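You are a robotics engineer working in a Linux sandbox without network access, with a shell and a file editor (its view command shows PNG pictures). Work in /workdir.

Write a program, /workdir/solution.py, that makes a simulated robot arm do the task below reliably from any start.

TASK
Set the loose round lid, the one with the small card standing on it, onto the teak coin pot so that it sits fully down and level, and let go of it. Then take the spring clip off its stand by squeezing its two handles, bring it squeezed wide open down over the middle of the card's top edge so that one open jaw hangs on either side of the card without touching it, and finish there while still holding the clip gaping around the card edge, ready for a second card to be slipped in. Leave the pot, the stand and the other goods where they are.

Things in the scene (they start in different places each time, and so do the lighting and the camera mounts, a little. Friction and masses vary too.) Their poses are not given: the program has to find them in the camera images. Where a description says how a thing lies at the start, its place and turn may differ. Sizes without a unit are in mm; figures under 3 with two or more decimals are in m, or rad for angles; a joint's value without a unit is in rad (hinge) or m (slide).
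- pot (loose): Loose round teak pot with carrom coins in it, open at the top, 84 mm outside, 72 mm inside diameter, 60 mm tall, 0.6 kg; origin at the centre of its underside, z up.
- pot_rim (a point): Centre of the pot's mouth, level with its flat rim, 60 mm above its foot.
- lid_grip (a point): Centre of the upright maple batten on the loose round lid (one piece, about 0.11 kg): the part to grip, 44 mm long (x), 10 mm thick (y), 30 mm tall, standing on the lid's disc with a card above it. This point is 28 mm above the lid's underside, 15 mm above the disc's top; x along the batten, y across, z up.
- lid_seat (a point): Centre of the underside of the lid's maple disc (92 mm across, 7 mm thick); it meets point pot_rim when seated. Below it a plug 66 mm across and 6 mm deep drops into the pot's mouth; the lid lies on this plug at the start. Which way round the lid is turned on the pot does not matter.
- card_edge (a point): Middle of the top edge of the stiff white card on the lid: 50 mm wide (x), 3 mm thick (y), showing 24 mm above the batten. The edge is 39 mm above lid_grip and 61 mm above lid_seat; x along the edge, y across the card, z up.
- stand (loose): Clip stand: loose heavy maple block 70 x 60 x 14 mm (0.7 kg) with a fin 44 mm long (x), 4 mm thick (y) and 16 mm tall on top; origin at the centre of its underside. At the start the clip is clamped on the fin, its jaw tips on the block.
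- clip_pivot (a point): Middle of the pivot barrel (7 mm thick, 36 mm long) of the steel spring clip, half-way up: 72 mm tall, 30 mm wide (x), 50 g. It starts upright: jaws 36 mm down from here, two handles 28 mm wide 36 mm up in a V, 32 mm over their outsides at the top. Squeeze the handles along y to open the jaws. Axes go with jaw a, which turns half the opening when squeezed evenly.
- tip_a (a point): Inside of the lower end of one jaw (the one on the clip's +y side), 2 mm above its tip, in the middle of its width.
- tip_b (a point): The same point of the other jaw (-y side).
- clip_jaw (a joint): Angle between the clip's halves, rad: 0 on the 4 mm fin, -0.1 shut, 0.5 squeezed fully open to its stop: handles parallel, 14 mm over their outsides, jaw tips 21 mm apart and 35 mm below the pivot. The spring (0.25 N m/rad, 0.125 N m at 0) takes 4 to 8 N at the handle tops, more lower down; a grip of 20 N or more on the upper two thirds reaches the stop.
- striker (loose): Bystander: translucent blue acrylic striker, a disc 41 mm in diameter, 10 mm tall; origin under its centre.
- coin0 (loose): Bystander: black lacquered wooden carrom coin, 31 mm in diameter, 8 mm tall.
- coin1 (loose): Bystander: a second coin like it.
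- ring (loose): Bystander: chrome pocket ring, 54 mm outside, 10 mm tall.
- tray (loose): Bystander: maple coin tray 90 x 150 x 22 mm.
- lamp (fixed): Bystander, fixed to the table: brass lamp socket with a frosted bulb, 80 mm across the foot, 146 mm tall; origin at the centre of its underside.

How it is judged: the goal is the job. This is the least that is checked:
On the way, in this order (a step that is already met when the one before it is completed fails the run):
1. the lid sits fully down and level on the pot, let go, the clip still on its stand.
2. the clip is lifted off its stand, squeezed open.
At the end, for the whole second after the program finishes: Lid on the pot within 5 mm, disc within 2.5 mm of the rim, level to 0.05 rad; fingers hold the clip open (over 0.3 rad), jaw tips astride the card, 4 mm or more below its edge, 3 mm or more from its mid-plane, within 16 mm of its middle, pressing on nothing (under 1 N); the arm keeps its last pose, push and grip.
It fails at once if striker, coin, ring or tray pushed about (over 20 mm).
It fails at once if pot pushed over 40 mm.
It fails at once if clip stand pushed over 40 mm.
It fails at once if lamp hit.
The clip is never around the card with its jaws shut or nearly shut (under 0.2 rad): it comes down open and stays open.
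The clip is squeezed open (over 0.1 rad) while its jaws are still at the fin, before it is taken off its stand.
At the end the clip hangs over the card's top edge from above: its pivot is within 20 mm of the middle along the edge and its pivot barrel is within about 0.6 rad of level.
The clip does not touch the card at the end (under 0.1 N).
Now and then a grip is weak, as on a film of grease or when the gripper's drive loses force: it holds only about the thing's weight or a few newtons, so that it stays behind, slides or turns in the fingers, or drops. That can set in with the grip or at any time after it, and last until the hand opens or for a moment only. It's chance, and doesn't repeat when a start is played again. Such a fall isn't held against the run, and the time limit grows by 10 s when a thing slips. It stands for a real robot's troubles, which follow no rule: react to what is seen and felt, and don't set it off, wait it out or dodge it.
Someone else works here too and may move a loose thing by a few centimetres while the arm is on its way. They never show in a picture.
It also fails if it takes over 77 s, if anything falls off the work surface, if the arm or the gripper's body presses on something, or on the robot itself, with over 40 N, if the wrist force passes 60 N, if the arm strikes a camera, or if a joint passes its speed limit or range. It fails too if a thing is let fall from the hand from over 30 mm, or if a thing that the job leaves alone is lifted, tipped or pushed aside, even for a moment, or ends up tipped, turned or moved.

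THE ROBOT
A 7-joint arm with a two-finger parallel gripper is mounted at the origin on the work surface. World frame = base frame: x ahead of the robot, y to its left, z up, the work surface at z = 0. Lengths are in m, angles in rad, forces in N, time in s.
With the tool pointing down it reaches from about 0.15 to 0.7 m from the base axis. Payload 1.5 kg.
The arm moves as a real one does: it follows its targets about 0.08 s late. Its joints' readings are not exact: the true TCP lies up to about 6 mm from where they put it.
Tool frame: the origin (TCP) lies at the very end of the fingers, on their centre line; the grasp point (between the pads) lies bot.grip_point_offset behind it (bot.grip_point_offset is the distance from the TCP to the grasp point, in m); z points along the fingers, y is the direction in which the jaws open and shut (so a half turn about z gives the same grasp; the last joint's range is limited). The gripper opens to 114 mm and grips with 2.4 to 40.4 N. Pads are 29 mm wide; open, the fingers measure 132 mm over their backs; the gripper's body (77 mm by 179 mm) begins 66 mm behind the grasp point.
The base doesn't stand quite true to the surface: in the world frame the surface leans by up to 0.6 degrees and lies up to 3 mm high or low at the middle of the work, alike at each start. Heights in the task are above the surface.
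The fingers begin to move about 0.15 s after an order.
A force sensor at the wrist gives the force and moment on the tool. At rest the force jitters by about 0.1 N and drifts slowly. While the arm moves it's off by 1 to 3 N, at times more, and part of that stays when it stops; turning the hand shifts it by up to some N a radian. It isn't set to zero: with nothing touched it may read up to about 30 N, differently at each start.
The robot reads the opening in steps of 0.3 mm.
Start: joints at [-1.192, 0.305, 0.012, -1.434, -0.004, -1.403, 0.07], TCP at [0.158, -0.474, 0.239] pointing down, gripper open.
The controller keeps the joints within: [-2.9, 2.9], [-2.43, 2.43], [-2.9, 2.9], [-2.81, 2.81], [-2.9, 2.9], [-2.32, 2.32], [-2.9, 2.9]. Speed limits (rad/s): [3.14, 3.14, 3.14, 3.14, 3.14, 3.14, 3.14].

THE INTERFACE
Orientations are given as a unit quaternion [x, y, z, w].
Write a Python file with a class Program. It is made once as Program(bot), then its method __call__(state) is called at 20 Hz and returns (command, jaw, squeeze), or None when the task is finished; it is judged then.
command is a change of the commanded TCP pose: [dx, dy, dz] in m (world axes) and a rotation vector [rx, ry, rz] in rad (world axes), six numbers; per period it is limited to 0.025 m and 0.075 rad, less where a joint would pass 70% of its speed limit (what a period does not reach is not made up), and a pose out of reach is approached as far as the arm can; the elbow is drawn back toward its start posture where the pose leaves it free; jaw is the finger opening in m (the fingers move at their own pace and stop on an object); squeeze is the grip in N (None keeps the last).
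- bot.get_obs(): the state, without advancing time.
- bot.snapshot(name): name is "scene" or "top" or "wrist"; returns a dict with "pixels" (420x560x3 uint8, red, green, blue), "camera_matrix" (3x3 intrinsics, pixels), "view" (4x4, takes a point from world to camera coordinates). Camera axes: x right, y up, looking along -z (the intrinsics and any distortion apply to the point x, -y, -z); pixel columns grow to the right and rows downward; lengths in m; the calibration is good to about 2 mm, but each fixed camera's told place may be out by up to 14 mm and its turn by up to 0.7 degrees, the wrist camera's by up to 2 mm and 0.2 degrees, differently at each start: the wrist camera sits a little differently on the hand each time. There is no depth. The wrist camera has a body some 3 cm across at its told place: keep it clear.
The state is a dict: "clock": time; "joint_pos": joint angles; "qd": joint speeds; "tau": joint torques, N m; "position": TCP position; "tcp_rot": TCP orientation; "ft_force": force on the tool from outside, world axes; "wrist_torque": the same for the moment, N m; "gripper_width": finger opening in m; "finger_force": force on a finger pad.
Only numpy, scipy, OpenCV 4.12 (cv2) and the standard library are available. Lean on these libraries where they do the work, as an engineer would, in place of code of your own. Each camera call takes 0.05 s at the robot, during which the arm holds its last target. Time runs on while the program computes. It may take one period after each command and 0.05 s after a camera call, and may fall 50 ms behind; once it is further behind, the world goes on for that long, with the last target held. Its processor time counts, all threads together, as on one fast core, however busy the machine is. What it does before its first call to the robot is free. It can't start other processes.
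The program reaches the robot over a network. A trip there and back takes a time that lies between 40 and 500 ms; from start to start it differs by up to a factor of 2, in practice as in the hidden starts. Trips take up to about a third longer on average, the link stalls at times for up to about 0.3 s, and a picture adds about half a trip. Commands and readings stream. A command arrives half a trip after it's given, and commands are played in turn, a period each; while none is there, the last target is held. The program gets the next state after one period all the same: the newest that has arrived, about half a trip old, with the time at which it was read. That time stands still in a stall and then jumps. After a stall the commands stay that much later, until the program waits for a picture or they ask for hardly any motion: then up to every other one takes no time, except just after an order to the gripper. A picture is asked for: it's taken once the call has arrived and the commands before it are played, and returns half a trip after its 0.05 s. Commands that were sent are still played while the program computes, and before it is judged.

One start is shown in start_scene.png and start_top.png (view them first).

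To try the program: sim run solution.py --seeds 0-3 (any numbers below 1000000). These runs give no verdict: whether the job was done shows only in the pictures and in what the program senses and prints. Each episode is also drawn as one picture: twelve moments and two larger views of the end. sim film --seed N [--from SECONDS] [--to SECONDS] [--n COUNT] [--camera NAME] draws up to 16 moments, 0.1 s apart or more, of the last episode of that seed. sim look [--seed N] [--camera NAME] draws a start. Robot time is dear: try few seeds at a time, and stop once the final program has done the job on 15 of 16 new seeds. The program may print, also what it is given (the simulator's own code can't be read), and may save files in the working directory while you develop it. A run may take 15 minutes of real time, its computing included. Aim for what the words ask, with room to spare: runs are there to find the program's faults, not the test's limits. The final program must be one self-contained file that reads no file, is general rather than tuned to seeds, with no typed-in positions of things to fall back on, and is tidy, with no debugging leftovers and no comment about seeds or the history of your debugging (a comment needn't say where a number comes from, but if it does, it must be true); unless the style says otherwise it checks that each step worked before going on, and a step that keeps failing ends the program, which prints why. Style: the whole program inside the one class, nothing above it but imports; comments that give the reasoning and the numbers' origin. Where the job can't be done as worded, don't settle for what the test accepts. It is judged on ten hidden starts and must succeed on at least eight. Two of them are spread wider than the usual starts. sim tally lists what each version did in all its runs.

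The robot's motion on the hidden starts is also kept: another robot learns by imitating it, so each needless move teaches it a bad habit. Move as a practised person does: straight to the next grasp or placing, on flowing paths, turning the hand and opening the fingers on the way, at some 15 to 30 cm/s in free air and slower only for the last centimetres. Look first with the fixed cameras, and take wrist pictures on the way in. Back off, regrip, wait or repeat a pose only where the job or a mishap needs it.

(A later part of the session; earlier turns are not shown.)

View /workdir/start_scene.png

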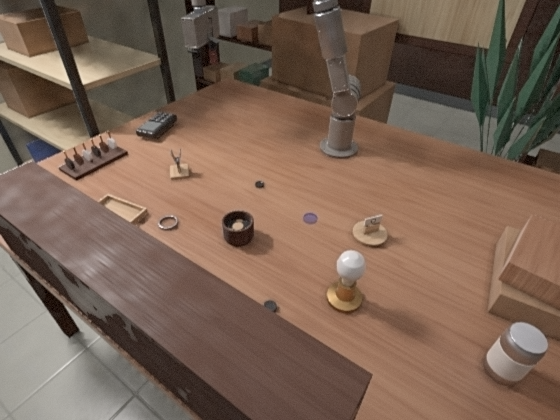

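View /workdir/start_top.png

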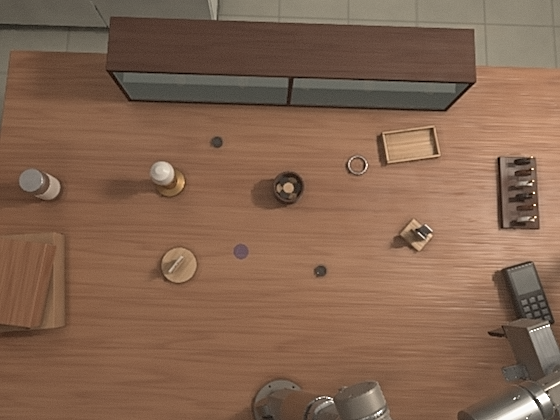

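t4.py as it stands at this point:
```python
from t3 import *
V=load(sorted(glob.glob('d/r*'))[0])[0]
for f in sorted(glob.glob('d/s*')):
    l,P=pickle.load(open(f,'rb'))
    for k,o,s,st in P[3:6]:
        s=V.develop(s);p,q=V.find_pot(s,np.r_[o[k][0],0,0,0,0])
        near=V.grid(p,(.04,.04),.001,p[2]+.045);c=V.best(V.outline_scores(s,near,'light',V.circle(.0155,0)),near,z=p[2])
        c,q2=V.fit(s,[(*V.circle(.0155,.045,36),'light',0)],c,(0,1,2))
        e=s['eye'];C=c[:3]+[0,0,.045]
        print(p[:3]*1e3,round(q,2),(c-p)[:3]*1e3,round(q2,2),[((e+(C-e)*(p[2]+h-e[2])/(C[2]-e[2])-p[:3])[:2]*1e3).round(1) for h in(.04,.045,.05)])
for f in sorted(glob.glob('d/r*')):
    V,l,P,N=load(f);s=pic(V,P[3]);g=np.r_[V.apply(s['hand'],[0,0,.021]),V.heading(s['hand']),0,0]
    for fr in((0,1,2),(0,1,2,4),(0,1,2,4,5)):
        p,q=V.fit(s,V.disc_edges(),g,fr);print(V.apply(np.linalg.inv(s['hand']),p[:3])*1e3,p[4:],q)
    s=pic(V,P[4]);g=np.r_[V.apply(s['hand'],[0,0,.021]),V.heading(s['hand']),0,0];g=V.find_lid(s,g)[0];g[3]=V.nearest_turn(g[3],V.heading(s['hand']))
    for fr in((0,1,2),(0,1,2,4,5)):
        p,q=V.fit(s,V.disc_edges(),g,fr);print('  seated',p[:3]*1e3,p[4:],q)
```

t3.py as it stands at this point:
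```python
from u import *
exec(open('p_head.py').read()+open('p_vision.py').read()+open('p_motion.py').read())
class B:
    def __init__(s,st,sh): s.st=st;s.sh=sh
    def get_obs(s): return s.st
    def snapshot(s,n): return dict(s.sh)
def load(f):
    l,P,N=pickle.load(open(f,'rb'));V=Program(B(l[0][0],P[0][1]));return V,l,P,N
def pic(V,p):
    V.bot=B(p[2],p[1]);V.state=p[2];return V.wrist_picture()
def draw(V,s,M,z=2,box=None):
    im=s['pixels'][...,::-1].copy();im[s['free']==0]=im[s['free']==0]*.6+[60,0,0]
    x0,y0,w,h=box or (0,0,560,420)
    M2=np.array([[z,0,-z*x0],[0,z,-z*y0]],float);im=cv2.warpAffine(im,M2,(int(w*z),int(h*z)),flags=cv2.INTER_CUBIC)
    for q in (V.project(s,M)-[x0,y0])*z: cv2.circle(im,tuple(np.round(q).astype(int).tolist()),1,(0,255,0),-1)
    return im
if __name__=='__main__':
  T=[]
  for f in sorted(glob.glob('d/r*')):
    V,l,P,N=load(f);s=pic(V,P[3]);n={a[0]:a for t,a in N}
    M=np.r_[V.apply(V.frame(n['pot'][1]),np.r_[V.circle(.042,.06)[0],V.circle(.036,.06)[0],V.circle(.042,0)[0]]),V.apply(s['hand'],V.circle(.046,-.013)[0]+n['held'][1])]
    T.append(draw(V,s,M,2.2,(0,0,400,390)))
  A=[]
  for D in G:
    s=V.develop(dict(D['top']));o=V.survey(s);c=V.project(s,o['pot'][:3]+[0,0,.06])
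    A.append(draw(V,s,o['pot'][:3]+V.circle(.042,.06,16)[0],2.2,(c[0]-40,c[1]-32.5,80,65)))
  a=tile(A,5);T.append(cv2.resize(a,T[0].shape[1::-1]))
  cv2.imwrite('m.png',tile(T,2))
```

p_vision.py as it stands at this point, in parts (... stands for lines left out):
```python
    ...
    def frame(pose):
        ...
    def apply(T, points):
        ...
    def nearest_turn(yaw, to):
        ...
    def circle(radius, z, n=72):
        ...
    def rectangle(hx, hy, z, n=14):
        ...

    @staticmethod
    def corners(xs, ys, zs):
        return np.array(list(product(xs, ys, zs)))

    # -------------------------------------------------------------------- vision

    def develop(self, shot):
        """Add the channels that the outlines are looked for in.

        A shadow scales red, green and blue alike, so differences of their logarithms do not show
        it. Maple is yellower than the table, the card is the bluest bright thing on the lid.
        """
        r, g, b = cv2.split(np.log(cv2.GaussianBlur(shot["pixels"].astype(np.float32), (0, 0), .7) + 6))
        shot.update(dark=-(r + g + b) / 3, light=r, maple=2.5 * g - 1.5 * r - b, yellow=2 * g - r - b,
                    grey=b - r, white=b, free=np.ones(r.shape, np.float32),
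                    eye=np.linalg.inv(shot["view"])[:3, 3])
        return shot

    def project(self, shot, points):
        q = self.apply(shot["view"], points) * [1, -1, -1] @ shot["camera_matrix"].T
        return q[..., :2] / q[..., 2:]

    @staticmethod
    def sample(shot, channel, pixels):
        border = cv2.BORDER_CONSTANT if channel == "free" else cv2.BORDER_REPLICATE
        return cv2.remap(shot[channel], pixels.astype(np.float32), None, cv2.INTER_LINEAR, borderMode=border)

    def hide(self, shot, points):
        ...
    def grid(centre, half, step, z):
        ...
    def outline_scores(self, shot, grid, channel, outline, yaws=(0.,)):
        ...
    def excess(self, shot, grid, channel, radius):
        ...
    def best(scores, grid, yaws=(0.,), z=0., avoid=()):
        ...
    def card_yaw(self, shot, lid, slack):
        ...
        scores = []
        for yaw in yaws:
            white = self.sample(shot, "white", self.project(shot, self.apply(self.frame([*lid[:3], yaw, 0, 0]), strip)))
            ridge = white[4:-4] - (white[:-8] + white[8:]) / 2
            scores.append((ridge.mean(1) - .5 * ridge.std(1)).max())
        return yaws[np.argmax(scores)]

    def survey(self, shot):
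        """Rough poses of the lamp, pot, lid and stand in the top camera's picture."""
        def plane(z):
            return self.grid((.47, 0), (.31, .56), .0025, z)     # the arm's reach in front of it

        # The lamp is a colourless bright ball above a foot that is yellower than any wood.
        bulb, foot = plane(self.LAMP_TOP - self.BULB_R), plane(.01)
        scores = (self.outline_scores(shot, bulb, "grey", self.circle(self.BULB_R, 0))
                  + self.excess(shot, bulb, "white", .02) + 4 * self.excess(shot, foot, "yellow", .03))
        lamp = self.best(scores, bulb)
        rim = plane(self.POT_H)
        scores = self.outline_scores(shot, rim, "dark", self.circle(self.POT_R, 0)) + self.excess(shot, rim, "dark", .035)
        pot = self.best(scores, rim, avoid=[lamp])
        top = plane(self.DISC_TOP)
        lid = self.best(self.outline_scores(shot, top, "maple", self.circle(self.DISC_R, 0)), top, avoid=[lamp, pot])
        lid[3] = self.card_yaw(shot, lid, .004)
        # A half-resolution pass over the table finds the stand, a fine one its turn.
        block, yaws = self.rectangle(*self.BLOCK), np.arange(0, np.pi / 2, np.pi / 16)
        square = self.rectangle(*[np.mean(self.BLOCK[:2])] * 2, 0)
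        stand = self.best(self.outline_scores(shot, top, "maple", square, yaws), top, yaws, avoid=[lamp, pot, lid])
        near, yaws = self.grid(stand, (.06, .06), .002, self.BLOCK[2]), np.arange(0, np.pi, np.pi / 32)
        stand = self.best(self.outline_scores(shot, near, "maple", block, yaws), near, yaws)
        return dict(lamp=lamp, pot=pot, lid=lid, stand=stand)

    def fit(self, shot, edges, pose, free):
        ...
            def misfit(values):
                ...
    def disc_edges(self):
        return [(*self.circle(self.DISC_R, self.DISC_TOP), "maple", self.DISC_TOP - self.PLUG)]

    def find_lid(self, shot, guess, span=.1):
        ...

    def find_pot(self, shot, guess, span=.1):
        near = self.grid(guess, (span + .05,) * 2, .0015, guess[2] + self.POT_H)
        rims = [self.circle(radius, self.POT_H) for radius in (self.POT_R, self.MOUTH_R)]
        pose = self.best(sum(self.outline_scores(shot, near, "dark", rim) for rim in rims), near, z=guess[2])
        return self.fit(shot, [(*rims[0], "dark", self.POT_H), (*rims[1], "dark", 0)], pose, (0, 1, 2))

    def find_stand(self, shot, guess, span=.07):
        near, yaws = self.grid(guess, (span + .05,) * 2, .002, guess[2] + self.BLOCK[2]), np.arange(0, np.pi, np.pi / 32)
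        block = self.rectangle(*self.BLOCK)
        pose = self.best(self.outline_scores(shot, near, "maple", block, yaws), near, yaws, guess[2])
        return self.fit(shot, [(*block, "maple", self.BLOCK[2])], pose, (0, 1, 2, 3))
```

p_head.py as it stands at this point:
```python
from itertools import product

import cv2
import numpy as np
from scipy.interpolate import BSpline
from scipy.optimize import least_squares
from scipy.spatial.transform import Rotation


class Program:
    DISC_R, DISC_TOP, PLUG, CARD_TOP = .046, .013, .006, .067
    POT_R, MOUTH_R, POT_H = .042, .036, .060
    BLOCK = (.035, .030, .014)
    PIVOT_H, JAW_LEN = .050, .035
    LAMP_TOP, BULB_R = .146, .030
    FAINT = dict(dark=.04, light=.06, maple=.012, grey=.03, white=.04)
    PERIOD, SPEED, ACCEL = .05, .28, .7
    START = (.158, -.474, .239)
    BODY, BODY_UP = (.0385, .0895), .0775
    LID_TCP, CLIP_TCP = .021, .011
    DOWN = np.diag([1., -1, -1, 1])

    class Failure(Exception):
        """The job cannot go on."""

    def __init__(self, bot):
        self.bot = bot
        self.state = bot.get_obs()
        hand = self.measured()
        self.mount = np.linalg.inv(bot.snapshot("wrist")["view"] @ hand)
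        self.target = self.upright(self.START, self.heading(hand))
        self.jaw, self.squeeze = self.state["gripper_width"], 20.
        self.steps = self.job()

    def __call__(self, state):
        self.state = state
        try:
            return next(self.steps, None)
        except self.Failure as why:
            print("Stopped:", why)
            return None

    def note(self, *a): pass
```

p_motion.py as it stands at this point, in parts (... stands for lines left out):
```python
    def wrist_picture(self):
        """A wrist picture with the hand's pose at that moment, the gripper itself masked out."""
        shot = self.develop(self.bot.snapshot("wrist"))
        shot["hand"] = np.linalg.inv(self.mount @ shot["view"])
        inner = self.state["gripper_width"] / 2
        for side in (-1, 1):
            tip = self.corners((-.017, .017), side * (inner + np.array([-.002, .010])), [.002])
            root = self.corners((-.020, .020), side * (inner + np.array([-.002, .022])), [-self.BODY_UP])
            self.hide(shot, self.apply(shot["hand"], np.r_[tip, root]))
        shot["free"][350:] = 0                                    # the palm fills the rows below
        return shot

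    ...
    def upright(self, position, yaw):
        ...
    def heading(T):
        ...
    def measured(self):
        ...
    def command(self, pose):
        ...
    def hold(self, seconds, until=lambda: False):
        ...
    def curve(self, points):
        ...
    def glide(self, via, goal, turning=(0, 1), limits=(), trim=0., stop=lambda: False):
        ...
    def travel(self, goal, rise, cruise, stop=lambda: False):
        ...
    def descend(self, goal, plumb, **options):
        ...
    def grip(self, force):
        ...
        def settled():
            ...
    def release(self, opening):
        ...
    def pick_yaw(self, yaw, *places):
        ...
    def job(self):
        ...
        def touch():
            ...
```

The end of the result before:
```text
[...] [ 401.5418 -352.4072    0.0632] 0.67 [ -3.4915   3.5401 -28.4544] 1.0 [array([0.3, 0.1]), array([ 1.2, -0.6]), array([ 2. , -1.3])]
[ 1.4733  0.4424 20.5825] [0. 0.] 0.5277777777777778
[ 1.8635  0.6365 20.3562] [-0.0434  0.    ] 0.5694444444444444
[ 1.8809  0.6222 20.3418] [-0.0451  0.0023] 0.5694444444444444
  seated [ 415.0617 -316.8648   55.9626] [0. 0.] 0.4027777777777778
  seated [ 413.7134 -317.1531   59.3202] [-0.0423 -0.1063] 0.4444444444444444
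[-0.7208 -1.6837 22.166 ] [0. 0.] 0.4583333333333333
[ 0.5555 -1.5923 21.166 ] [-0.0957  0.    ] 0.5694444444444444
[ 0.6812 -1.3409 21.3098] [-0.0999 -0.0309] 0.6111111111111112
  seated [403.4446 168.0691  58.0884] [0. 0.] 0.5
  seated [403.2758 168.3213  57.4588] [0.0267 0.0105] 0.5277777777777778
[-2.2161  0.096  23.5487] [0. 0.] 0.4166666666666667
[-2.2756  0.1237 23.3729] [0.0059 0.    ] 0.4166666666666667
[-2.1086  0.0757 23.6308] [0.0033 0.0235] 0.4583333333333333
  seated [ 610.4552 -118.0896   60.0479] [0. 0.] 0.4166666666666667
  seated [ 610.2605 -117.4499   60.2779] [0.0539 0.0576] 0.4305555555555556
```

```bash
cd /workdir; python3 - <<'E'
s=open('p_vision.py').read()
a=s.index("    def develop");b=s.index("    def project")
s=s[:a]+'''    def develop(self, shot):
        """Add the channels that outlines are looked for in.

        A shadow scales red, green and blue alike, so differences of their logarithms do not show
        it; they serve for searching. Logarithms shift an edge towards its dark side, though, so the
        fine fits use linear channels, scaled to the picture's median colour, which is the table's.
        """
        smooth = cv2.GaussianBlur(shot["pixels"].astype(np.float32), (0, 0), .7) + 6
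        r, g, b = cv2.split(np.log(smooth))
        shot.update(dark=-(r + g + b) / 3, light=r, white=b, grey=b - r,
                    maple=2.5 * g - 1.5 * r - b, yellow=2 * g - r - b)
        r, g, b = cv2.split(smooth / np.median(smooth[::8, ::8], axis=(0, 1)))
        shot.update(fine_dark=-r, fine_light=r, fine_maple=2.5 * g - 1.5 * r - b, fine_grey=b - r,
                    free=np.ones_like(r), eye=np.linalg.inv(shot["view"])[:3, 3])
        return shot

'''+s[b:]
s=s.replace('''        scores = self.outline_scores(shot, rim, "dark", self.circle(self.POT_R, 0)) + self.excess(shot, rim, "dark", .035)
''','''        # The pot's shadow is as dark and round as the pot, but has no pale coin in its middle.
        scores = (self.pot_scores(shot, rim) + 4 * self.excess(shot, rim, "grey", .02).clip(0, .1)
                  + self.excess(shot, rim, "dark", .035))
''')
s=s.replace('''    def survey(''','''    def pot_scores(self, shot, rim):
        """Scores for the pot on a grid at rim height: a dark round with a pale coin in the middle."""
        coin = self.outline_scores(shot, rim + [0, 0, self.COIN[1] - self.POT_H], "light", self.circle(*self.COIN))
        return coin + self.outline_scores(shot, rim, "dark", self.circle(self.POT_R, 0))

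    def survey(''')
a=s.index("        rims = [");b=s.index("    def find_stand")
s=s[:a]+'''        pose = self.best(self.pot_scores(shot, near), near, z=guess[2])
        # Where a wall shows beside the rim, the light decides which of the two is darker: leave that out.
        edges = [(*self.circle(*self.COIN, 32), "fine_light", 0)]
        for radius, side in ((self.POT_R, 1), (self.MOUTH_R, -1)):
            points, normals = self.circle(radius, self.POT_H)
            sight = (shot["eye"] - pose[:3] - points) / np.linalg.norm(shot["eye"] - pose[:3] - points, axis=1, keepdims=True)
            clear = side * (sight * normals).sum(1) < (0 if side > 0 else .2)
            edges.append((points[clear], normals[clear], "fine_dark", 0))
        return self.fit(shot, [e for e in edges if len(e[0])], pose, (0, 1, 2))

'''+s[b:]
s=s.replace('self.DISC_TOP), "maple", self.DISC_TOP - self.PLUG)','self.DISC_TOP), "fine_maple", .004)').replace('(*block, "maple", self.BLOCK[2])','(*block, "fine_maple", .009)')
open('p_vision.py','w').write(s)
s=open('p_head.py').read().replace("dict(dark=.04,","dict(fine_dark=.015, fine_light=.05, fine_maple=.008, fine_grey=.02, dark=.04,").replace("    BLOCK","    COIN = (.0143, .038)\n    BLOCK");open('p_head.py','w').write(s)
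E
cat > t4.py <<'E'
from t3 import *
V=load(sorted(glob.glob('d/r*'))[0])[0]
for f in sorted(glob.glob('d/s*')):
    l,P=pickle.load(open(f,'rb'))
    for j in (0,3,6):
      r=[]
      for k,o,s,st in P[j:j+3]:
        s=V.develop(s);p,q=getattr(V,'find_'+k)(s,np.r_[o[k][0],0.004,0,0,0]);r+=[(p[:3]*1e3).round(1),round(q,2)]
      print(k,*r)
for f in sorted(glob.glob('d/r*')):
    V,l,P,N=load(f);s=pic(V,P[3]);g=np.r_[V.apply(s['hand'],[0,0,.021]),V.heading(s['hand']),0,0];n={a[0]:a for t,a in N}
    for fr in((0,1,2,4,5),(0,1,2,4),(0,1,2)):
        p,q=V.fit(s,V.disc_edges(),g,fr);print(V.apply(np.linalg.inv(s['hand']),p[:3])*1e3,p[4:],q)
    V.hide(s,V.apply(V.frame(p),V.circle(.048,.01)[0]));print(' pot',V.find_pot(s,np.r_[n['survey'][1]['pot'][:2],.005,0,0,0]))
    s=pic(V,P[4]);g=np.r_[V.apply(s['hand'],[0,0,.021]),V.heading(s['hand']),0,0];g=V.find_lid(s,g)[0];g[3]=V.nearest_turn(g[3],V.heading(s['hand']))
    for fr in((0,1,2),(0,1,2,4,5)):
        p,q=V.fit(s,V.disc_edges(),g,fr);print('  seated',p[:3]*1e3,p[4:],q)
    print('  card',V.find_lid(pic(V,P[7]),p))
E
python3 t4.py; python3 t3.py
```

View /workdir/m.png

```text
lid [448.3  31.4   3.1] 1.0 [448.1  30.9   3.5] 1.0 [448.2  30.9   3.7] 0.99
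pot [ 580.1 -257.8    3.2] 0.8 [ 580.  -258.     3.5] 0.73 [ 580.  -258.1    3.7] 0.72
stand [542.9 194.    3.4] 0.98 [542.1 193.7   1.2] 0.88 [542.8 193.5   3.1] 0.79
lid [682.2  -2.5   4.2] 1.0 [682.1  -2.7   4.6] 0.97 [682.2  -2.7   4.5] 0.96
pot [ 481.1 -211.4   -0.4] 0.8 [ 480.9 -211.5   -0.5] 0.77 [ 481.  -211.6   -0. ] 0.74
stand [413.8 344.2  -1. ] 1.0 [413.8 343.8   2.1] 0.75 [413.7 343.9   1. ] 0.79
lid [482.7 183.    3.1] 1.0 [482.9 182.6   3.5] 1.0 [483.  182.5   3.8] 1.0
pot [ 460.2 -338.6    0.9] 0.74 [ 460.2 -338.6    1. ] 0.73 [ 460.1 -338.7    1.1] 0.69
stand [602.2  72.1   3.7] 0.93 [602.2  71.9   3.4] 0.91 [602.3  71.9   3.7] 0.91
lid [709.6  59.9   5.7] 0.93 [708.1  59.9   4.2] 0.61 [711.7  59.5  11.6] 0.65
pot [ 401.8 -352.5    0. ] 0.78 [ 401.7 -352.4    0.2] 0.75 [ 401.7 -352.4    0.1] 0.75
stand [511.4 254.3   1.7] 0.86 [511.6 254.1   3. ] 0.77 [510.4 254.5   3.1] 0.7
[ 0.1324  0.2257 20.3861] [0.6966 0.1783] 0.6666666666666666
[ 1.9531  0.6866 20.5347] [-0.0478  0.    ] 0.6388888888888888
[ 1.3077  0.4501 20.844 ] [0. 0.] 0.5694444444444444
 pot (array([ 0.4162, -0.3153,  0.    ,  0.    ,  0.    ,  0.    ]), np.float64(0.5436241610738255))
  seated [ 414.8995 -316.7588   56.5737] [0. 0.] 0.4305555555555556
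  seated [ 414.2603 -317.4569   56.0805] [-0.0723 -0.0158] 0.4166666666666667
  card (array([ 0.416 , -0.3166,  0.0549,  1.0821,  0.    ,  0.    ]), np.float64(0.6944444444444444))
[ 0.0043 -1.495  22.5336] [-0.0599 -0.0167] 0.6111111111111112
[-0.1652 -1.6471 22.7209] [-0.0539  0.    ] 0.5555555555555556
[-0.7394 -1.7822 22.8034] [0. 0.] 0.5
 pot (array([ 0.4099,  0.1787, -0.0007,  0.    ,  0.    ,  0.    ]), np.float64(0.6379310344827587))
  seated [403.0688 168.5109  57.1629] [0. 0.] 0.4166666666666667
  seated [403.2299 168.505   56.9312] [-0.0103  0.0296] 0.4166666666666667
  card (array([0.3876, 0.1591, 0.0552, 2.2689, 0.    , 0.    ]), np.float64(0.7638888888888888))
[-2.2853  0.0079 24.0136] [-0.0509 -0.0421] 0.5277777777777778
[-1.8429 -0.0004 24.141 ] [-0.0705  0.    ] 0.4583333333333333
[-2.8934 -0.2087 24.1008] [0. 0.] 0.4444444444444444
 pot (array([ 0.611 , -0.1172,  0.0023,  0.    ,  0.    ,  0.    ]), np.float64(0.4253731343283582))
  seated [ 610.2879 -118.2006   60.366 ] [0. 0.] 0.375
  seated [ 611.9955 -118.3168   57.2265] [-0.121   0.0635] 0.4027777777777778
  card (array([ 0.6107, -0.1175,  0.0583,  2.5133,  0.    ,  0.    ]), np.float64(0.7222222222222222))
```

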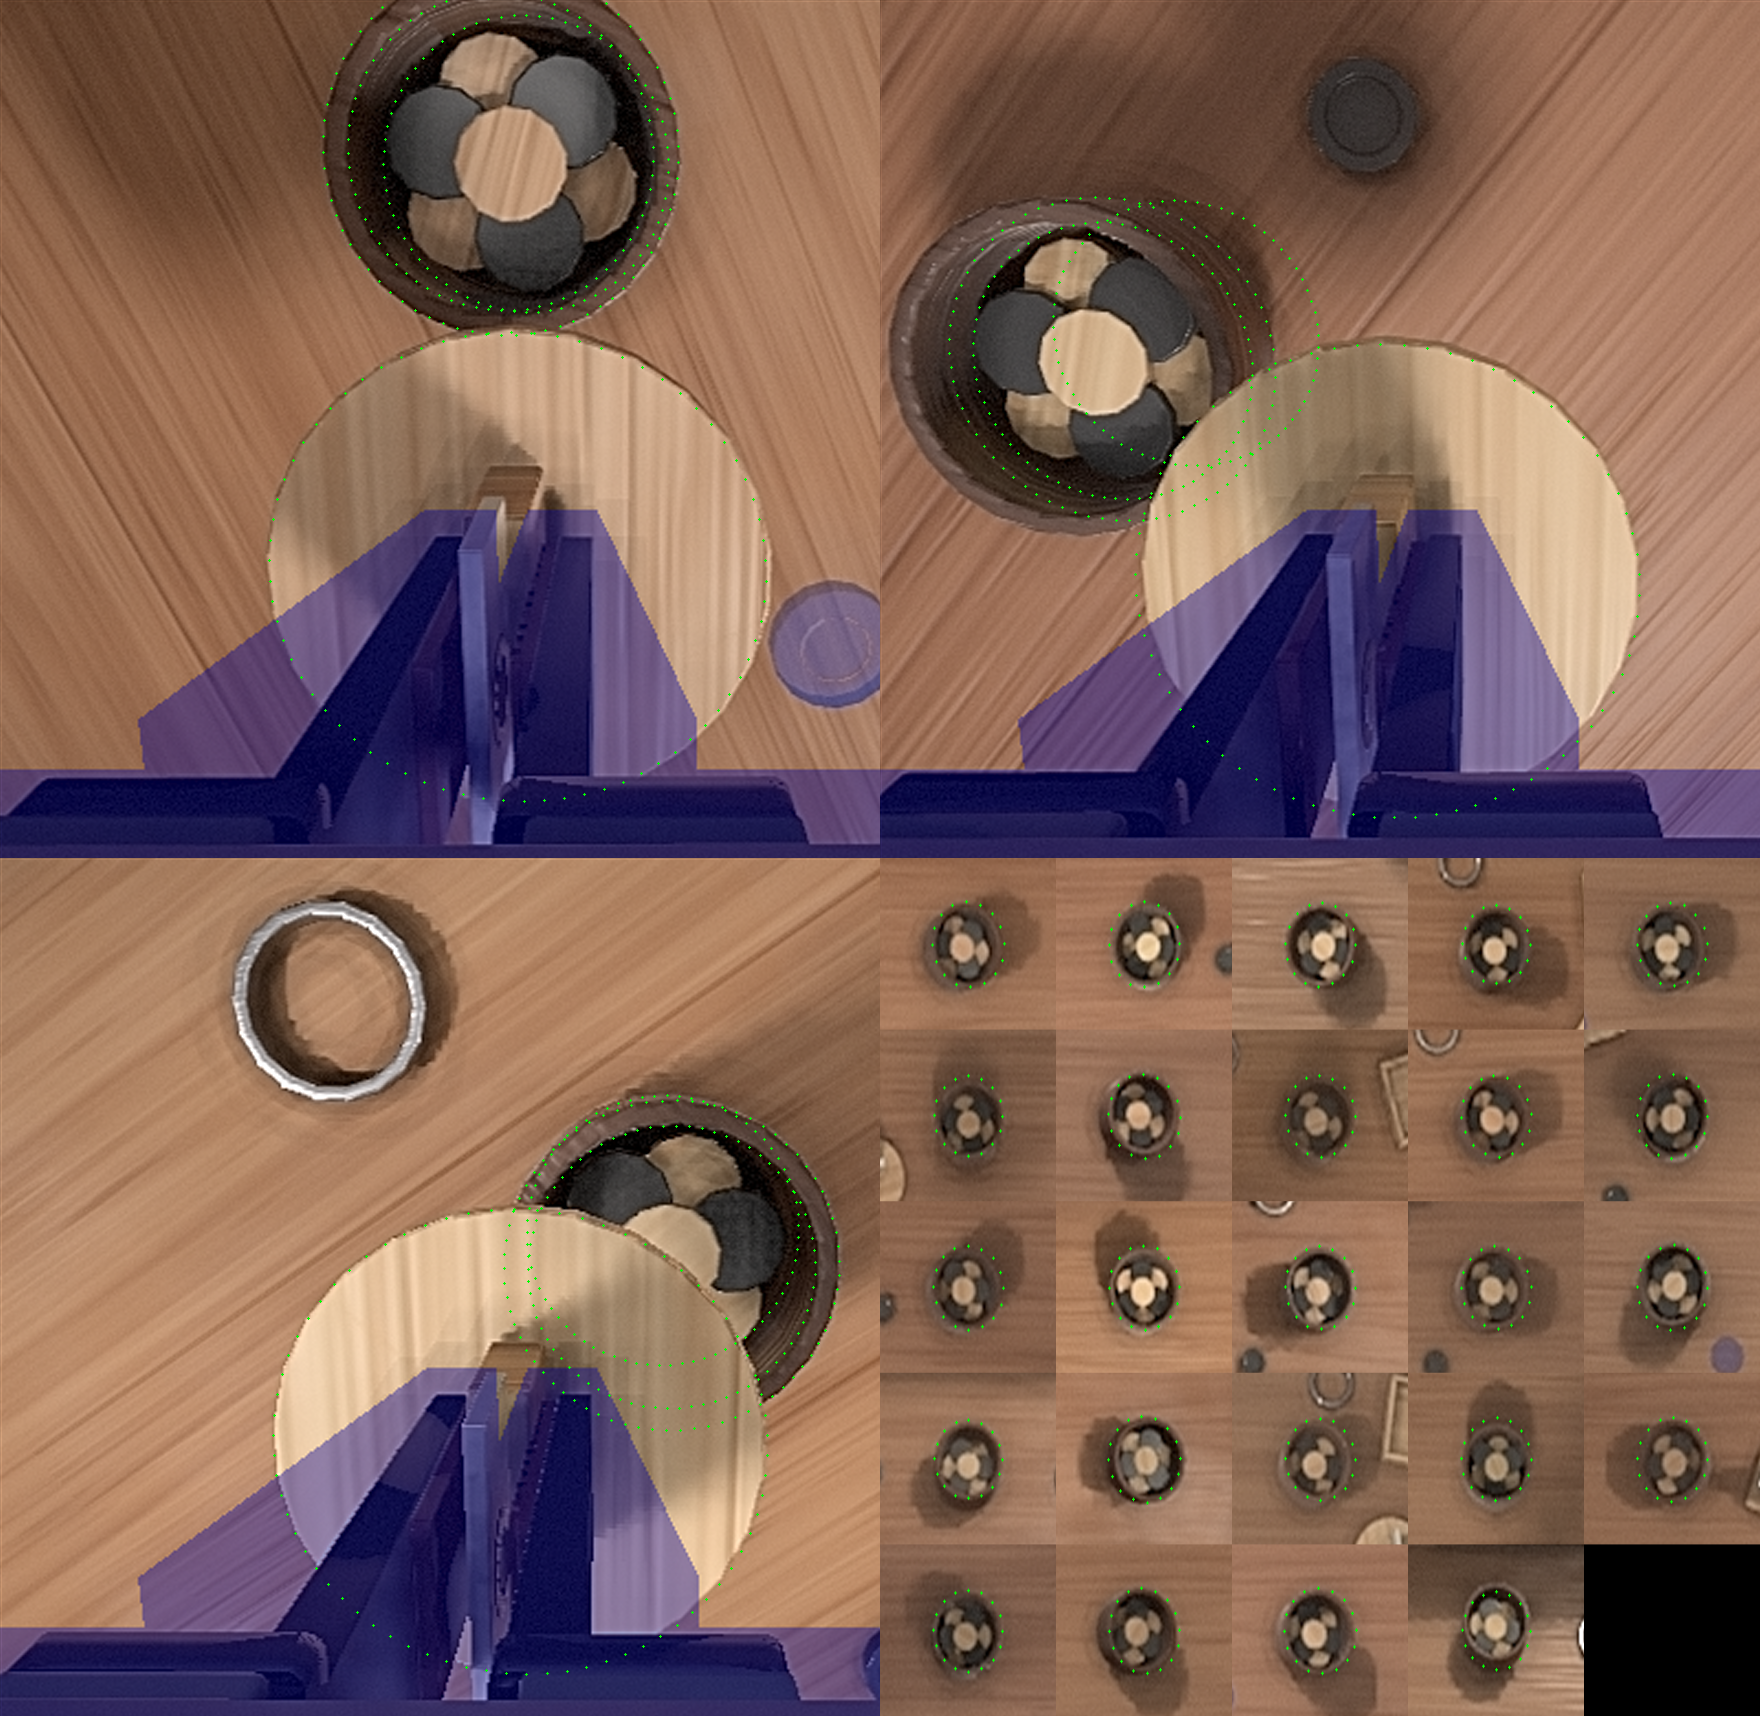

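```bash
cd /workdir; sed -i 's/(-.017, .017), side/(-.016, .016), side/; s/(-.020, .020), side \* (inner + np.array(\[-.002, .022\]))/(-.011, .011), side * (inner + np.array([-.002, .015]))/' p_motion.py
cat > t5.py <<'E'
from t3 import *
T=[]
for f in sorted(glob.glob('d/r*')):
    V,l,P,N=load(f)
    for wall in (.004,.007):
      E=[(*V.circle(.046,.013),'fine_maple',wall)]
      for j in (2,3,4):
        s=pic(V,P[j]);g=np.r_[V.apply(s['hand'],[0,0,.024 if j>2 else .11]),V.heading(s['hand']),0,0];g=V.find_lid(s,g)[0];g[3]=V.heading(s['hand']);r=[]
        for fr in((0,1,2,4,5),(0,1,2)):
          p,q=V.fit(s,E,g,fr);r+=[V.apply(np.linalg.inv(s['hand']),p[:3])*1e3,p[4:],round(q,2)]
        print(wall,j,*r,p[:3]*1e3)
        if wall==.007 and j>2:
            s['pixels']=np.repeat(np.clip(60+s['fine_maple']*500,0,255).astype(np.uint8)[...,None],3,2)
            T.append(draw(V,s,V.apply(V.frame(p),np.r_[V.circle(.046,.013)[0],V.circle(.046,.006)[0][:8]]),2.2,(100,130,280,250)))
cv2.imwrite('m.png',tile(T,3))
E
python3 t5.py; sim film --seed 1 --from 8.6 --to 11.6 --n 12 --camera scene
```

View /workdir/m.png

```text
0.004 2 [ -0.4638   5.3876 110.5484] [-0.0351  0.0165] 0.88 [ -0.8504   5.3478 111.6339] [0. 0.] 0.81 [594.8942 186.5971   5.091 ]
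0.004 3 [ 1.6673  0.5639 20.5783] [-0.0286  0.0135] 0.65 [ 1.2957  0.3721 20.975 ] [0. 0.] 0.62 [ 438.3059 -239.0268  120.0591]
0.004 4 [ 3.836   0.3064 16.6653] [-0.0949 -0.0322] 0.49 [ 2.2287  0.065  15.9967] [0. 0.] 0.44 [ 414.8476 -316.5971   56.5506]
0.007 2 [ -0.5934   5.387  110.5932] [-0.0489  0.0057] 0.86 [ -0.975    5.238  112.0172] [0. 0.] 0.81 [594.9097 186.7634   4.7082]
0.007 3 [ 1.6609  0.5453 20.417 ] [-0.0542  0.0059] 0.69 [ 1.0027  0.2934 21.2179] [0. 0.] 0.62 [ 438.4951 -238.7896  119.8162]
0.007 4 [ 2.8358  0.2758 15.4958] [-0.0516 -0.0642] 0.44 [ 1.9607  0.0151 15.7913] [0. 0.] 0.44 [ 414.9974 -316.3693   56.756 ]
0.004 2 [ 18.042  -26.0853 112.8853] [-0.0138  0.0151] 0.94 [ 17.9682 -26.0092 112.9494] [0. 0.] 0.94 [ 527.5935 -229.6368    3.5353]
0.004 3 [-0.3852 -1.6507 22.3308] [-0.0394  0.0008] 0.64 [-0.7465 -1.7811 23.0131] [0. 0.] 0.62 [321.7692 144.1241 117.6911]
0.004 4 [-1.1885 20.682  14.684 ] [-0.0176  0.0219] 0.51 [-1.2129 20.7397 14.8707] [0. 0.] 0.47 [403.2393 168.427   56.9198]
0.007 2 [ 18.0352 -26.1112 112.7564] [-0.0248  0.0065] 0.94 [ 17.8711 -26.1263 113.1745] [0. 0.] 0.94 [ 527.737  -229.5857    3.3104]
0.007 3 [-0.3602 -1.631  22.372 ] [-0.0722 -0.0116] 0.65 [-1.1917 -1.8886 23.4704] [0. 0.] 0.6 [321.5713 144.5376 117.2342]
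0.007 4 [-1.3302 20.744  15.1611] [0.0108 0.0255] 0.53 [-1.3211 20.7376 14.9362] [0. 0.] 0.49 [403.1758 168.5133  56.8527]
0.004 2 [ 12.1098  -5.681  111.9419] [-0.0019  0.0224] 0.94 [ 12.0965  -5.5477 111.7496] [0. 0.] 0.94 [551.1028 255.244    4.8303]
0.004 3 [-2.6063 -0.1817 24.0236] [-0.0301 -0.0255] 0.61 [-2.6144 -0.1097 24.2644] [0. 0.] 0.51 [610.3687 -79.2831 116.8345]
0.004 4 [-0.1364 -0.4827 21.1366] [-0.1275  0.0242] 0.46 [-1.7364 -0.2547 19.5301] [0. 0.] 0.4 [ 610.3538 -118.0754   59.3969]
0.007 2 [ 12.0562  -5.7138 112.0773] [-0.0046  0.0237] 0.94 [ 12.0086  -5.6109 111.9609] [0. 0.] 0.94 [551.1432 255.3446   4.6191]
0.007 3 [-2.5837 -0.2183 23.8359] [-0.0584 -0.0433] 0.57 [-2.5309 -0.0427 24.1472] [0. 0.] 0.5 [610.4006 -79.3848 116.9521]
0.007 4 [-0.0244 -0.1696 20.0847] [-0.1693 -0.0017] 0.44 [-1.932  -0.1941 18.5312] [0. 0.] 0.44 [ 610.1588 -118.0164   60.396 ]
picture: /workdir/pics/part_0_1.png
```

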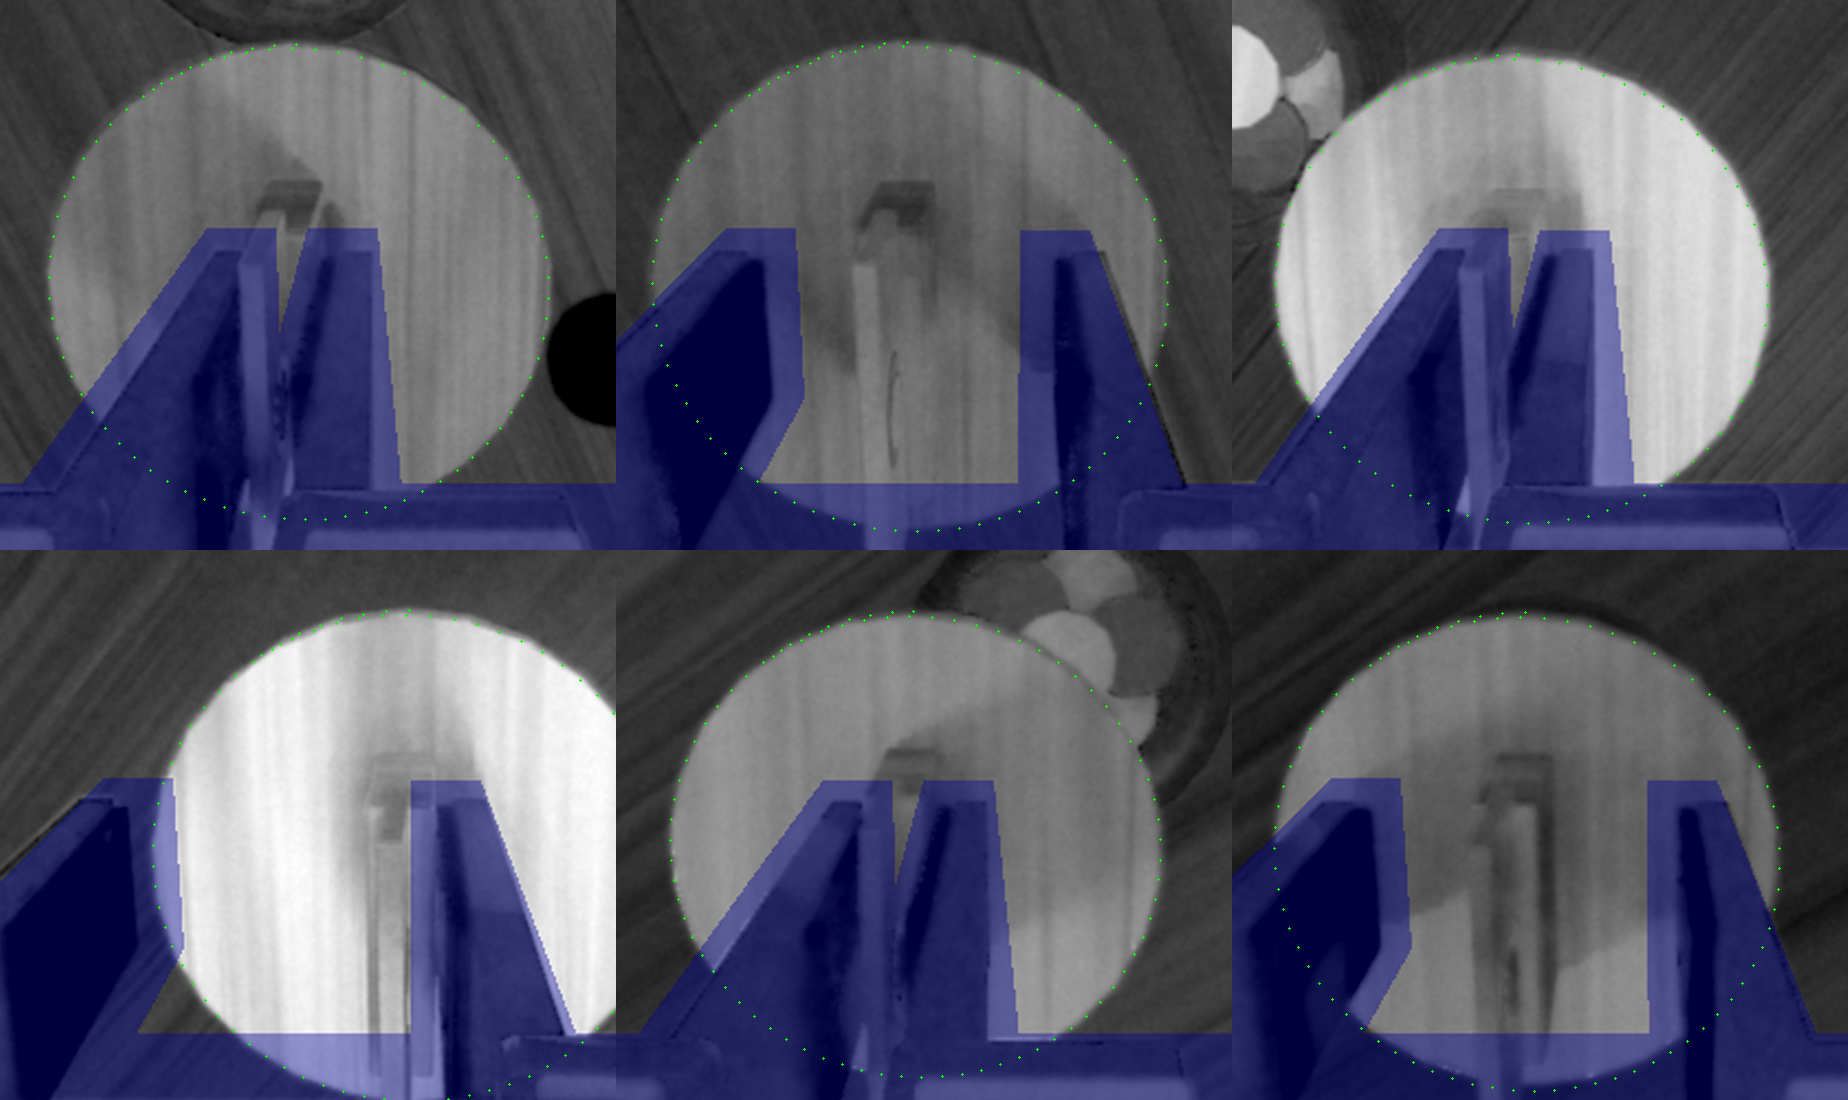

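```bash
cd /workdir; cat > t6.py <<'E'
from t3 import *
T=[];U=[]
for f in sorted(glob.glob('d/r*')):
    V,l,P,N=load(f)
    for j in (7,):
        s=pic(V,P[j]);s['free'][:]=1
        M=np.r_[V.corners([.014,-.014],[-.007,-.004,.004,.007],[-.025]),V.corners([.018],[-.0035,.0035],[.011]),V.corners([.015],[-.0105,.0105],[.046])]
        T.append(draw(V,s,V.apply(s['hand'],M),4,(170,180,140,190)))
        s['pixels']=np.repeat(np.clip(100+s['grey']*-0+(s['grey']+.6)*200,0,255).astype(np.uint8)[...,None],3,2)
        U.append(draw(V,s,V.apply(s['hand'],M),4,(170,180,140,190)))
cv2.imwrite('m.png',tile(T+U,3))
E
python3 t6.py
```

View /workdir/m.png

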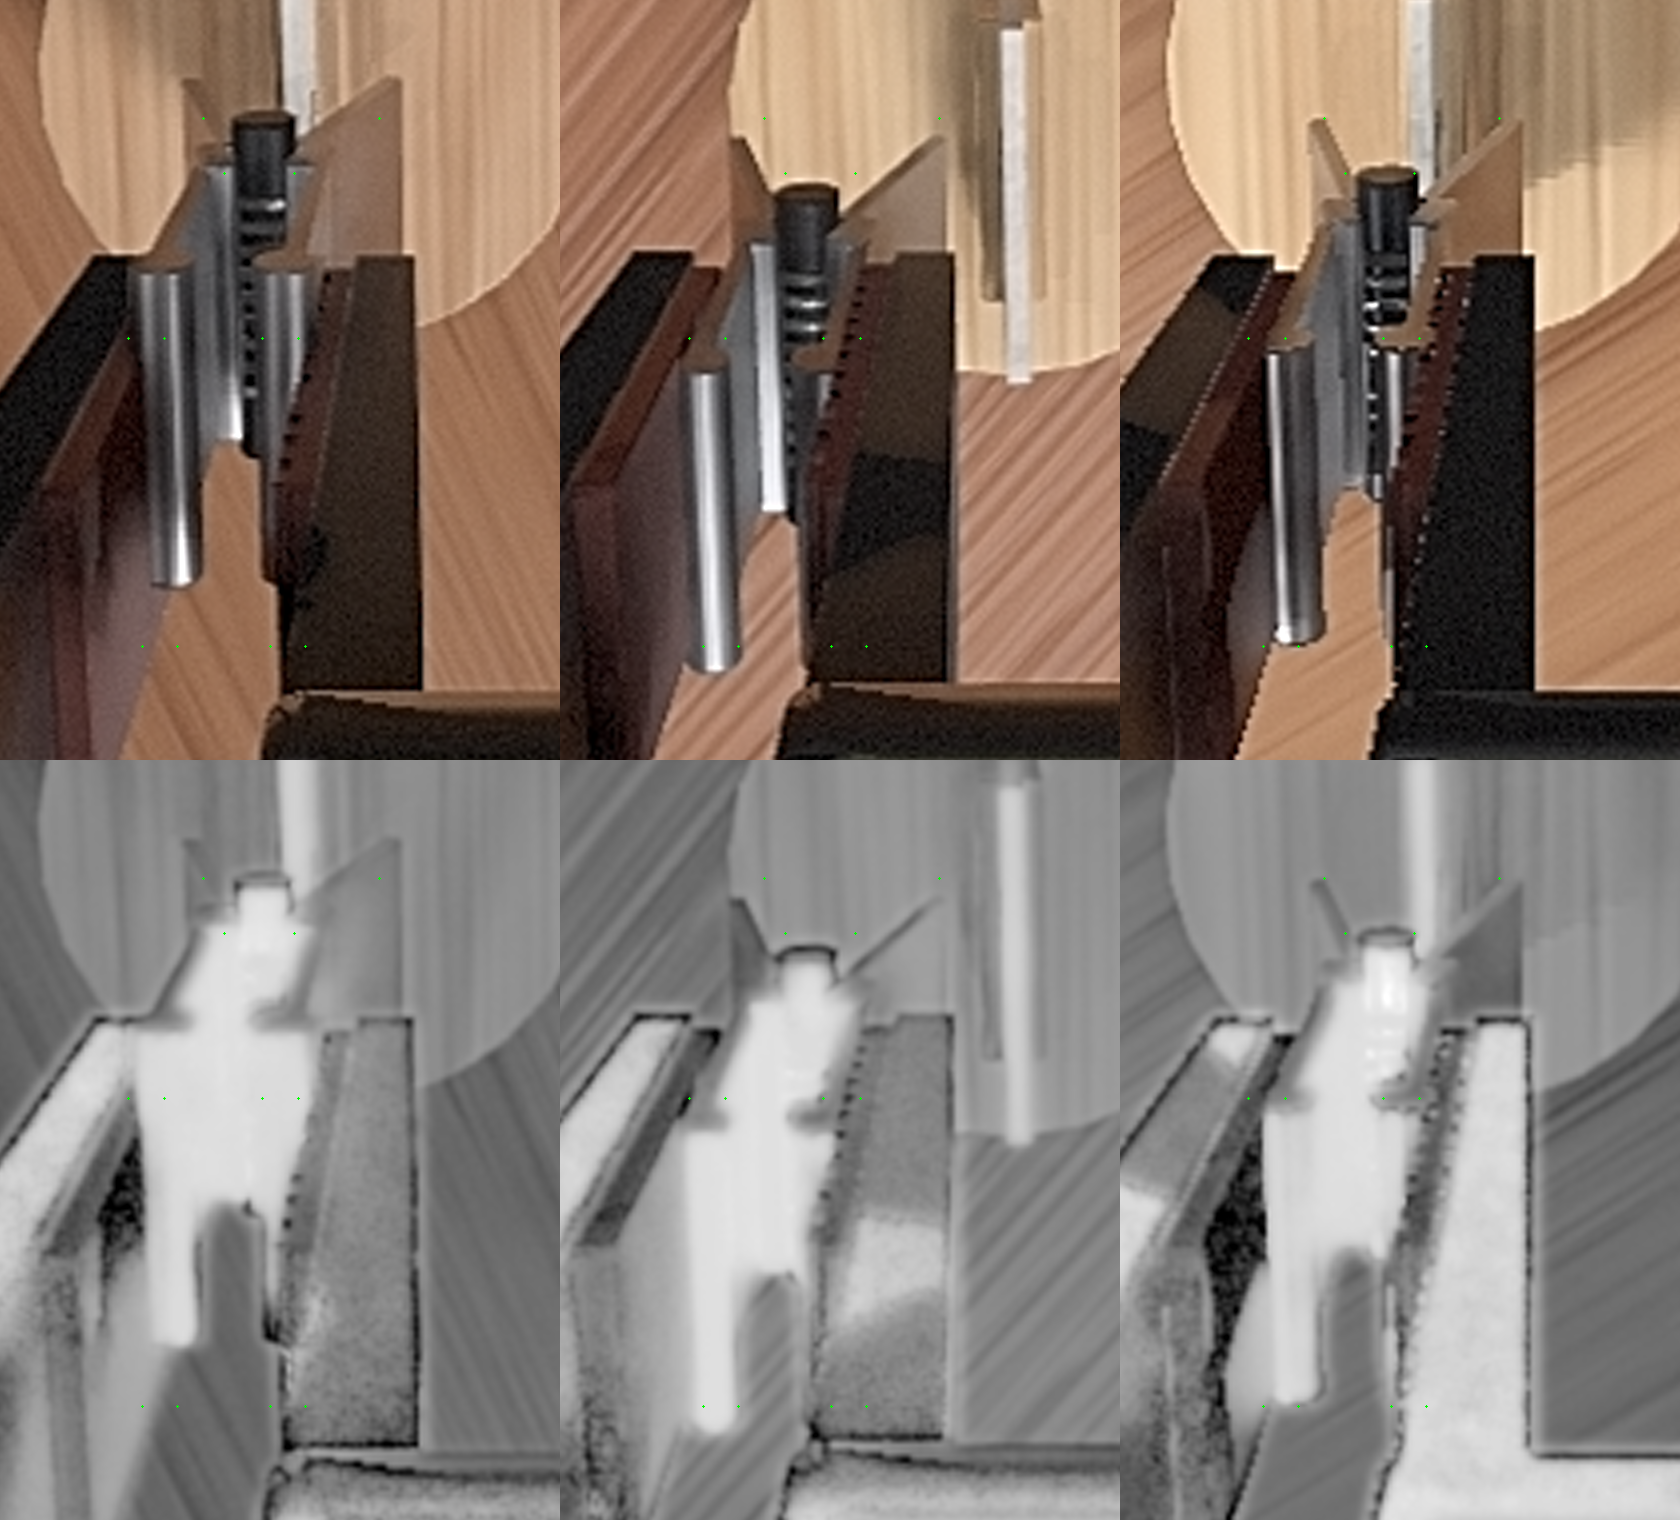

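```bash
cd /workdir; cat >> p_vision.py <<'E'

    def lean_of_lid(self, shot, lid):
        """The lid's full pose. The card stands 54 mm above the disc and so shows a tilt that the disc hides."""
        card = (*self.rectangle(.025, .0015, self.CARD_TOP, 12), "fine_grey", .024)
        return self.fit(dict(shot, free=shot.get("free2", shot["free"])), [*self.disc_edges(), card], lid, range(6))

    def clip_match(self, shot, frames, pairs):
        """Of candidate clip frames, the best and its score.

        Steel that faces up mirrors the grey ceiling and everything round it is brown, so each
        pair of points, one on the steel and one just beside it, should differ in greyness.
        """
        points = np.einsum("nij,pj->npi", frames[:, :3, :3], np.reshape(pairs, (-1, 3)) / 1000) + frames[:, None, :3, 3]
        grey = self.sample(shot, "grey", self.project(shot, points))
        scores = np.clip(grey[:, ::2] - grey[:, 1::2], -.2, .4).mean(1)
        return frames[scores.argmax()], scores.max()

    def clip_on_stand(self, shot, stand):
        """Frame of the clip's pivot; it may sit anywhere along the 44 mm fin."""
        pairs = [[(e * 12.5, s * 14, 36), (e * 16, s * 14, 36)] for e in (-1, 1) for s in (-1, 1)]
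        pairs += [[(e * 16.5, 0, 3), (e * 20.5, 0, 2)] for e in (-1, 1)]
        pairs += [[(x, s * 14.5, 35), (x, s * 18, 34)] for x in (-10, 0, 10) for s in (-1, 1)]
        shifts = self.corners(np.arange(-.012, .0121, .0005), np.arange(-.003, .0031, .0005), [self.PIVOT_H])
        frames = np.tile(np.eye(4), (len(shifts), 1, 1))
        frames[:, :3, 3] = shifts
        return self.clip_match(shot, self.frame(stand) @ frames, pairs)

    def clip_in_hand(self, shot, expected):
        """Frame of the held clip's pivot in the hand: it can slide and turn between the pads."""
        pairs = [[(e * 13, y, 36), (e * 15.5, y, 36)] for e in (-1, 1) for y in (4, 5, 6)]
        pairs += [[(x, 4, 36), (x, 1.5, 35)] for x in (-12, -9, -6)]
        pairs += [[(x, 6, 36), (x, 8.5, 35)] for x in (-10, 0, 10)]
        pairs += [[(17, y, 3), (20, y, 3)] for y in (-2, 0, 2)] + [[(-13, 4, 4), (-16.5, 4, 4)], [(13, 4, 4), (16.5, 4, 4)]]
        moves = np.array(list(product(np.arange(-.006, .0061, .001), (-.0005, 0, .0005), np.arange(-.024, .005, .002), np.arange(-.4, .41, .05))))
        frames = np.tile(np.eye(4), (len(moves), 1, 1))
        frames[:, :3, :3], frames[:, :3, 3] = Rotation.from_euler("y", moves[:, 3]).as_matrix(), moves[:, :3]
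        best, score = self.clip_match(shot, shot["hand"] @ expected @ frames, pairs)
        return np.linalg.inv(shot["hand"]) @ best, score
E
cat > t7.py <<'E'
from t3 import *
import time
for f in sorted(glob.glob('d/r*')):
    V,l,P,N=load(f);n={a[0]:a for t,a in N}
    for j in (2,3,4):
        s=pic(V,P[j]);g=np.r_[V.apply(s['hand'],[0,0,.024 if j>2 else .11]),V.heading(s['hand']),0,0];g=V.find_lid(s,g)[0];g[3]=V.heading(s['hand'])
        if j==3:
            cv2.fillConvexPoly(s['free'],cv2.convexHull(V.project(s,V.apply(V.frame(g),V.corners((0,.031),(-.005,.005),(.043,.067)))).astype(np.int32)),1)
        p,q=V.lean_of_lid(s,g);print(j,V.apply(np.linalg.inv(s['hand']),p[:3])*1e3,p[3]-g[3],p[4:],round(q,2),p[:3]*1e3)
        if j==3: by=V.apply(np.linalg.inv(s['hand']),p[:3])[1]
    s=pic(V,P[5]);st,q=V.find_stand(s,n['stand'][1]);st[3]=V.nearest_turn(st[3],V.heading(s['hand']));C,q=V.clip_on_stand(s,st);print('clip',(np.linalg.inv(V.frame(st))@C)[:3,3]*1e3,q)
    h=pic(V,P[6])['hand'];E=V.DOWN.copy();E[:3,3]=(np.linalg.inv(h)@C)[:3,3];print(' expect',E[:3,3]*1e3,by*1e3);E[1,3]=by
    for j in (6,7,8):
        t=time.time();H,q=V.clip_in_hand(pic(V,P[j]),E);print('  hand',H[:3,3]*1e3,H[0,2],q,time.time()-t)
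E
python3 t7.py
```

```text
2 [ -0.626    5.3625 110.914 ] 0.010523563126437097 [-0.0116  0.019 ] 0.83 [595.0144 186.405    5.8105]
3 [ 1.247   0.4146 21.1521] 0.005865068168379617 [0.0029 0.0042] 0.6 [ 438.2866 -238.9653  119.8819]
4 [ 1.8467 -0.16   16.3294] 0.00466973279618399 [0.024  0.0177] 0.49 [ 415.2018 -316.331    56.2175]
clip [ 4.  -1.5 50. ] 0.34475353
 expect [ 2.1833  2.5328 17.4647] 0.4146036836352729
  hand [ 4.1833  0.4146 15.4647] -1.1078370049564479e-16 0.36108387 0.0794212818145752
  hand [ 4.1833  0.4146 13.4647] -1.1109431030972955e-16 0.3606872 0.07206225395202637
  hand [ 4.1833  0.4146 13.4647] -1.1106130706954497e-16 0.35835785 0.07018303871154785
2 [ 18.0221 -26.1154 112.9411] -0.001810507190811883 [-0.0104  0.0178] 0.92 [ 527.6747 -229.724     3.5435]
3 [-1.0267 -1.8132 23.3623] -0.0007506121559156531 [0.0159 0.0045] 0.51 [321.6172 144.3619 117.342 ]
4 [-1.3261 20.7314 14.986 ] -0.0022861482997328375 [0.0014 0.0196] 0.46 [403.1802 168.5223  56.8033]
clip [-3. -1. 50.] 0.3418788
 expect [-4.1681 -3.0061 14.0615] -1.813193064183316
  hand [-6.1681 -2.3132 18.0615] -1.1163395378816337e-16 0.342042 0.06916117668151855
  hand [-3.1681 -1.3132 12.0615] -1.1036763529401701e-16 0.36701283 0.06572270393371582
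  hand [-4.1681 -1.8132 14.0615] -1.11151996109772e-16 0.34349877 0.06528520584106445
2 [ 12.1593  -5.6192 111.7564] 0.0038139128302412395 [-0.0032  0.0166] 0.93 [551.1872 255.2001   4.8235]
3 [-2.5989 -0.0824 24.2409] -0.00013216718048425502 [0.0028 0.0003] 0.48 [610.3664 -79.3143 116.8581]
4 [-1.9871 -0.2994 19.2509] -0.11317105737389832 [-0.0014 -0.0282] 0.41 [ 610.1711 -117.8983   59.6763]
clip [-1.5 -0.5 50. ] 0.3719425
 expect [-2.6    -4.1227 16.1718] -0.08242006213582398
  hand [-4.6    -0.5824 20.1718] -1.1172842047774078e-16 0.3610882 0.06680059432983398
  hand [-3.6    -0.5824 18.1718] -1.1072395607049355e-16 0.368531 0.06997323036193848
  hand [-4.6    -0.5824 20.1718] -1.110277478477265e-16 0.3473223 0.06836724281311035
```

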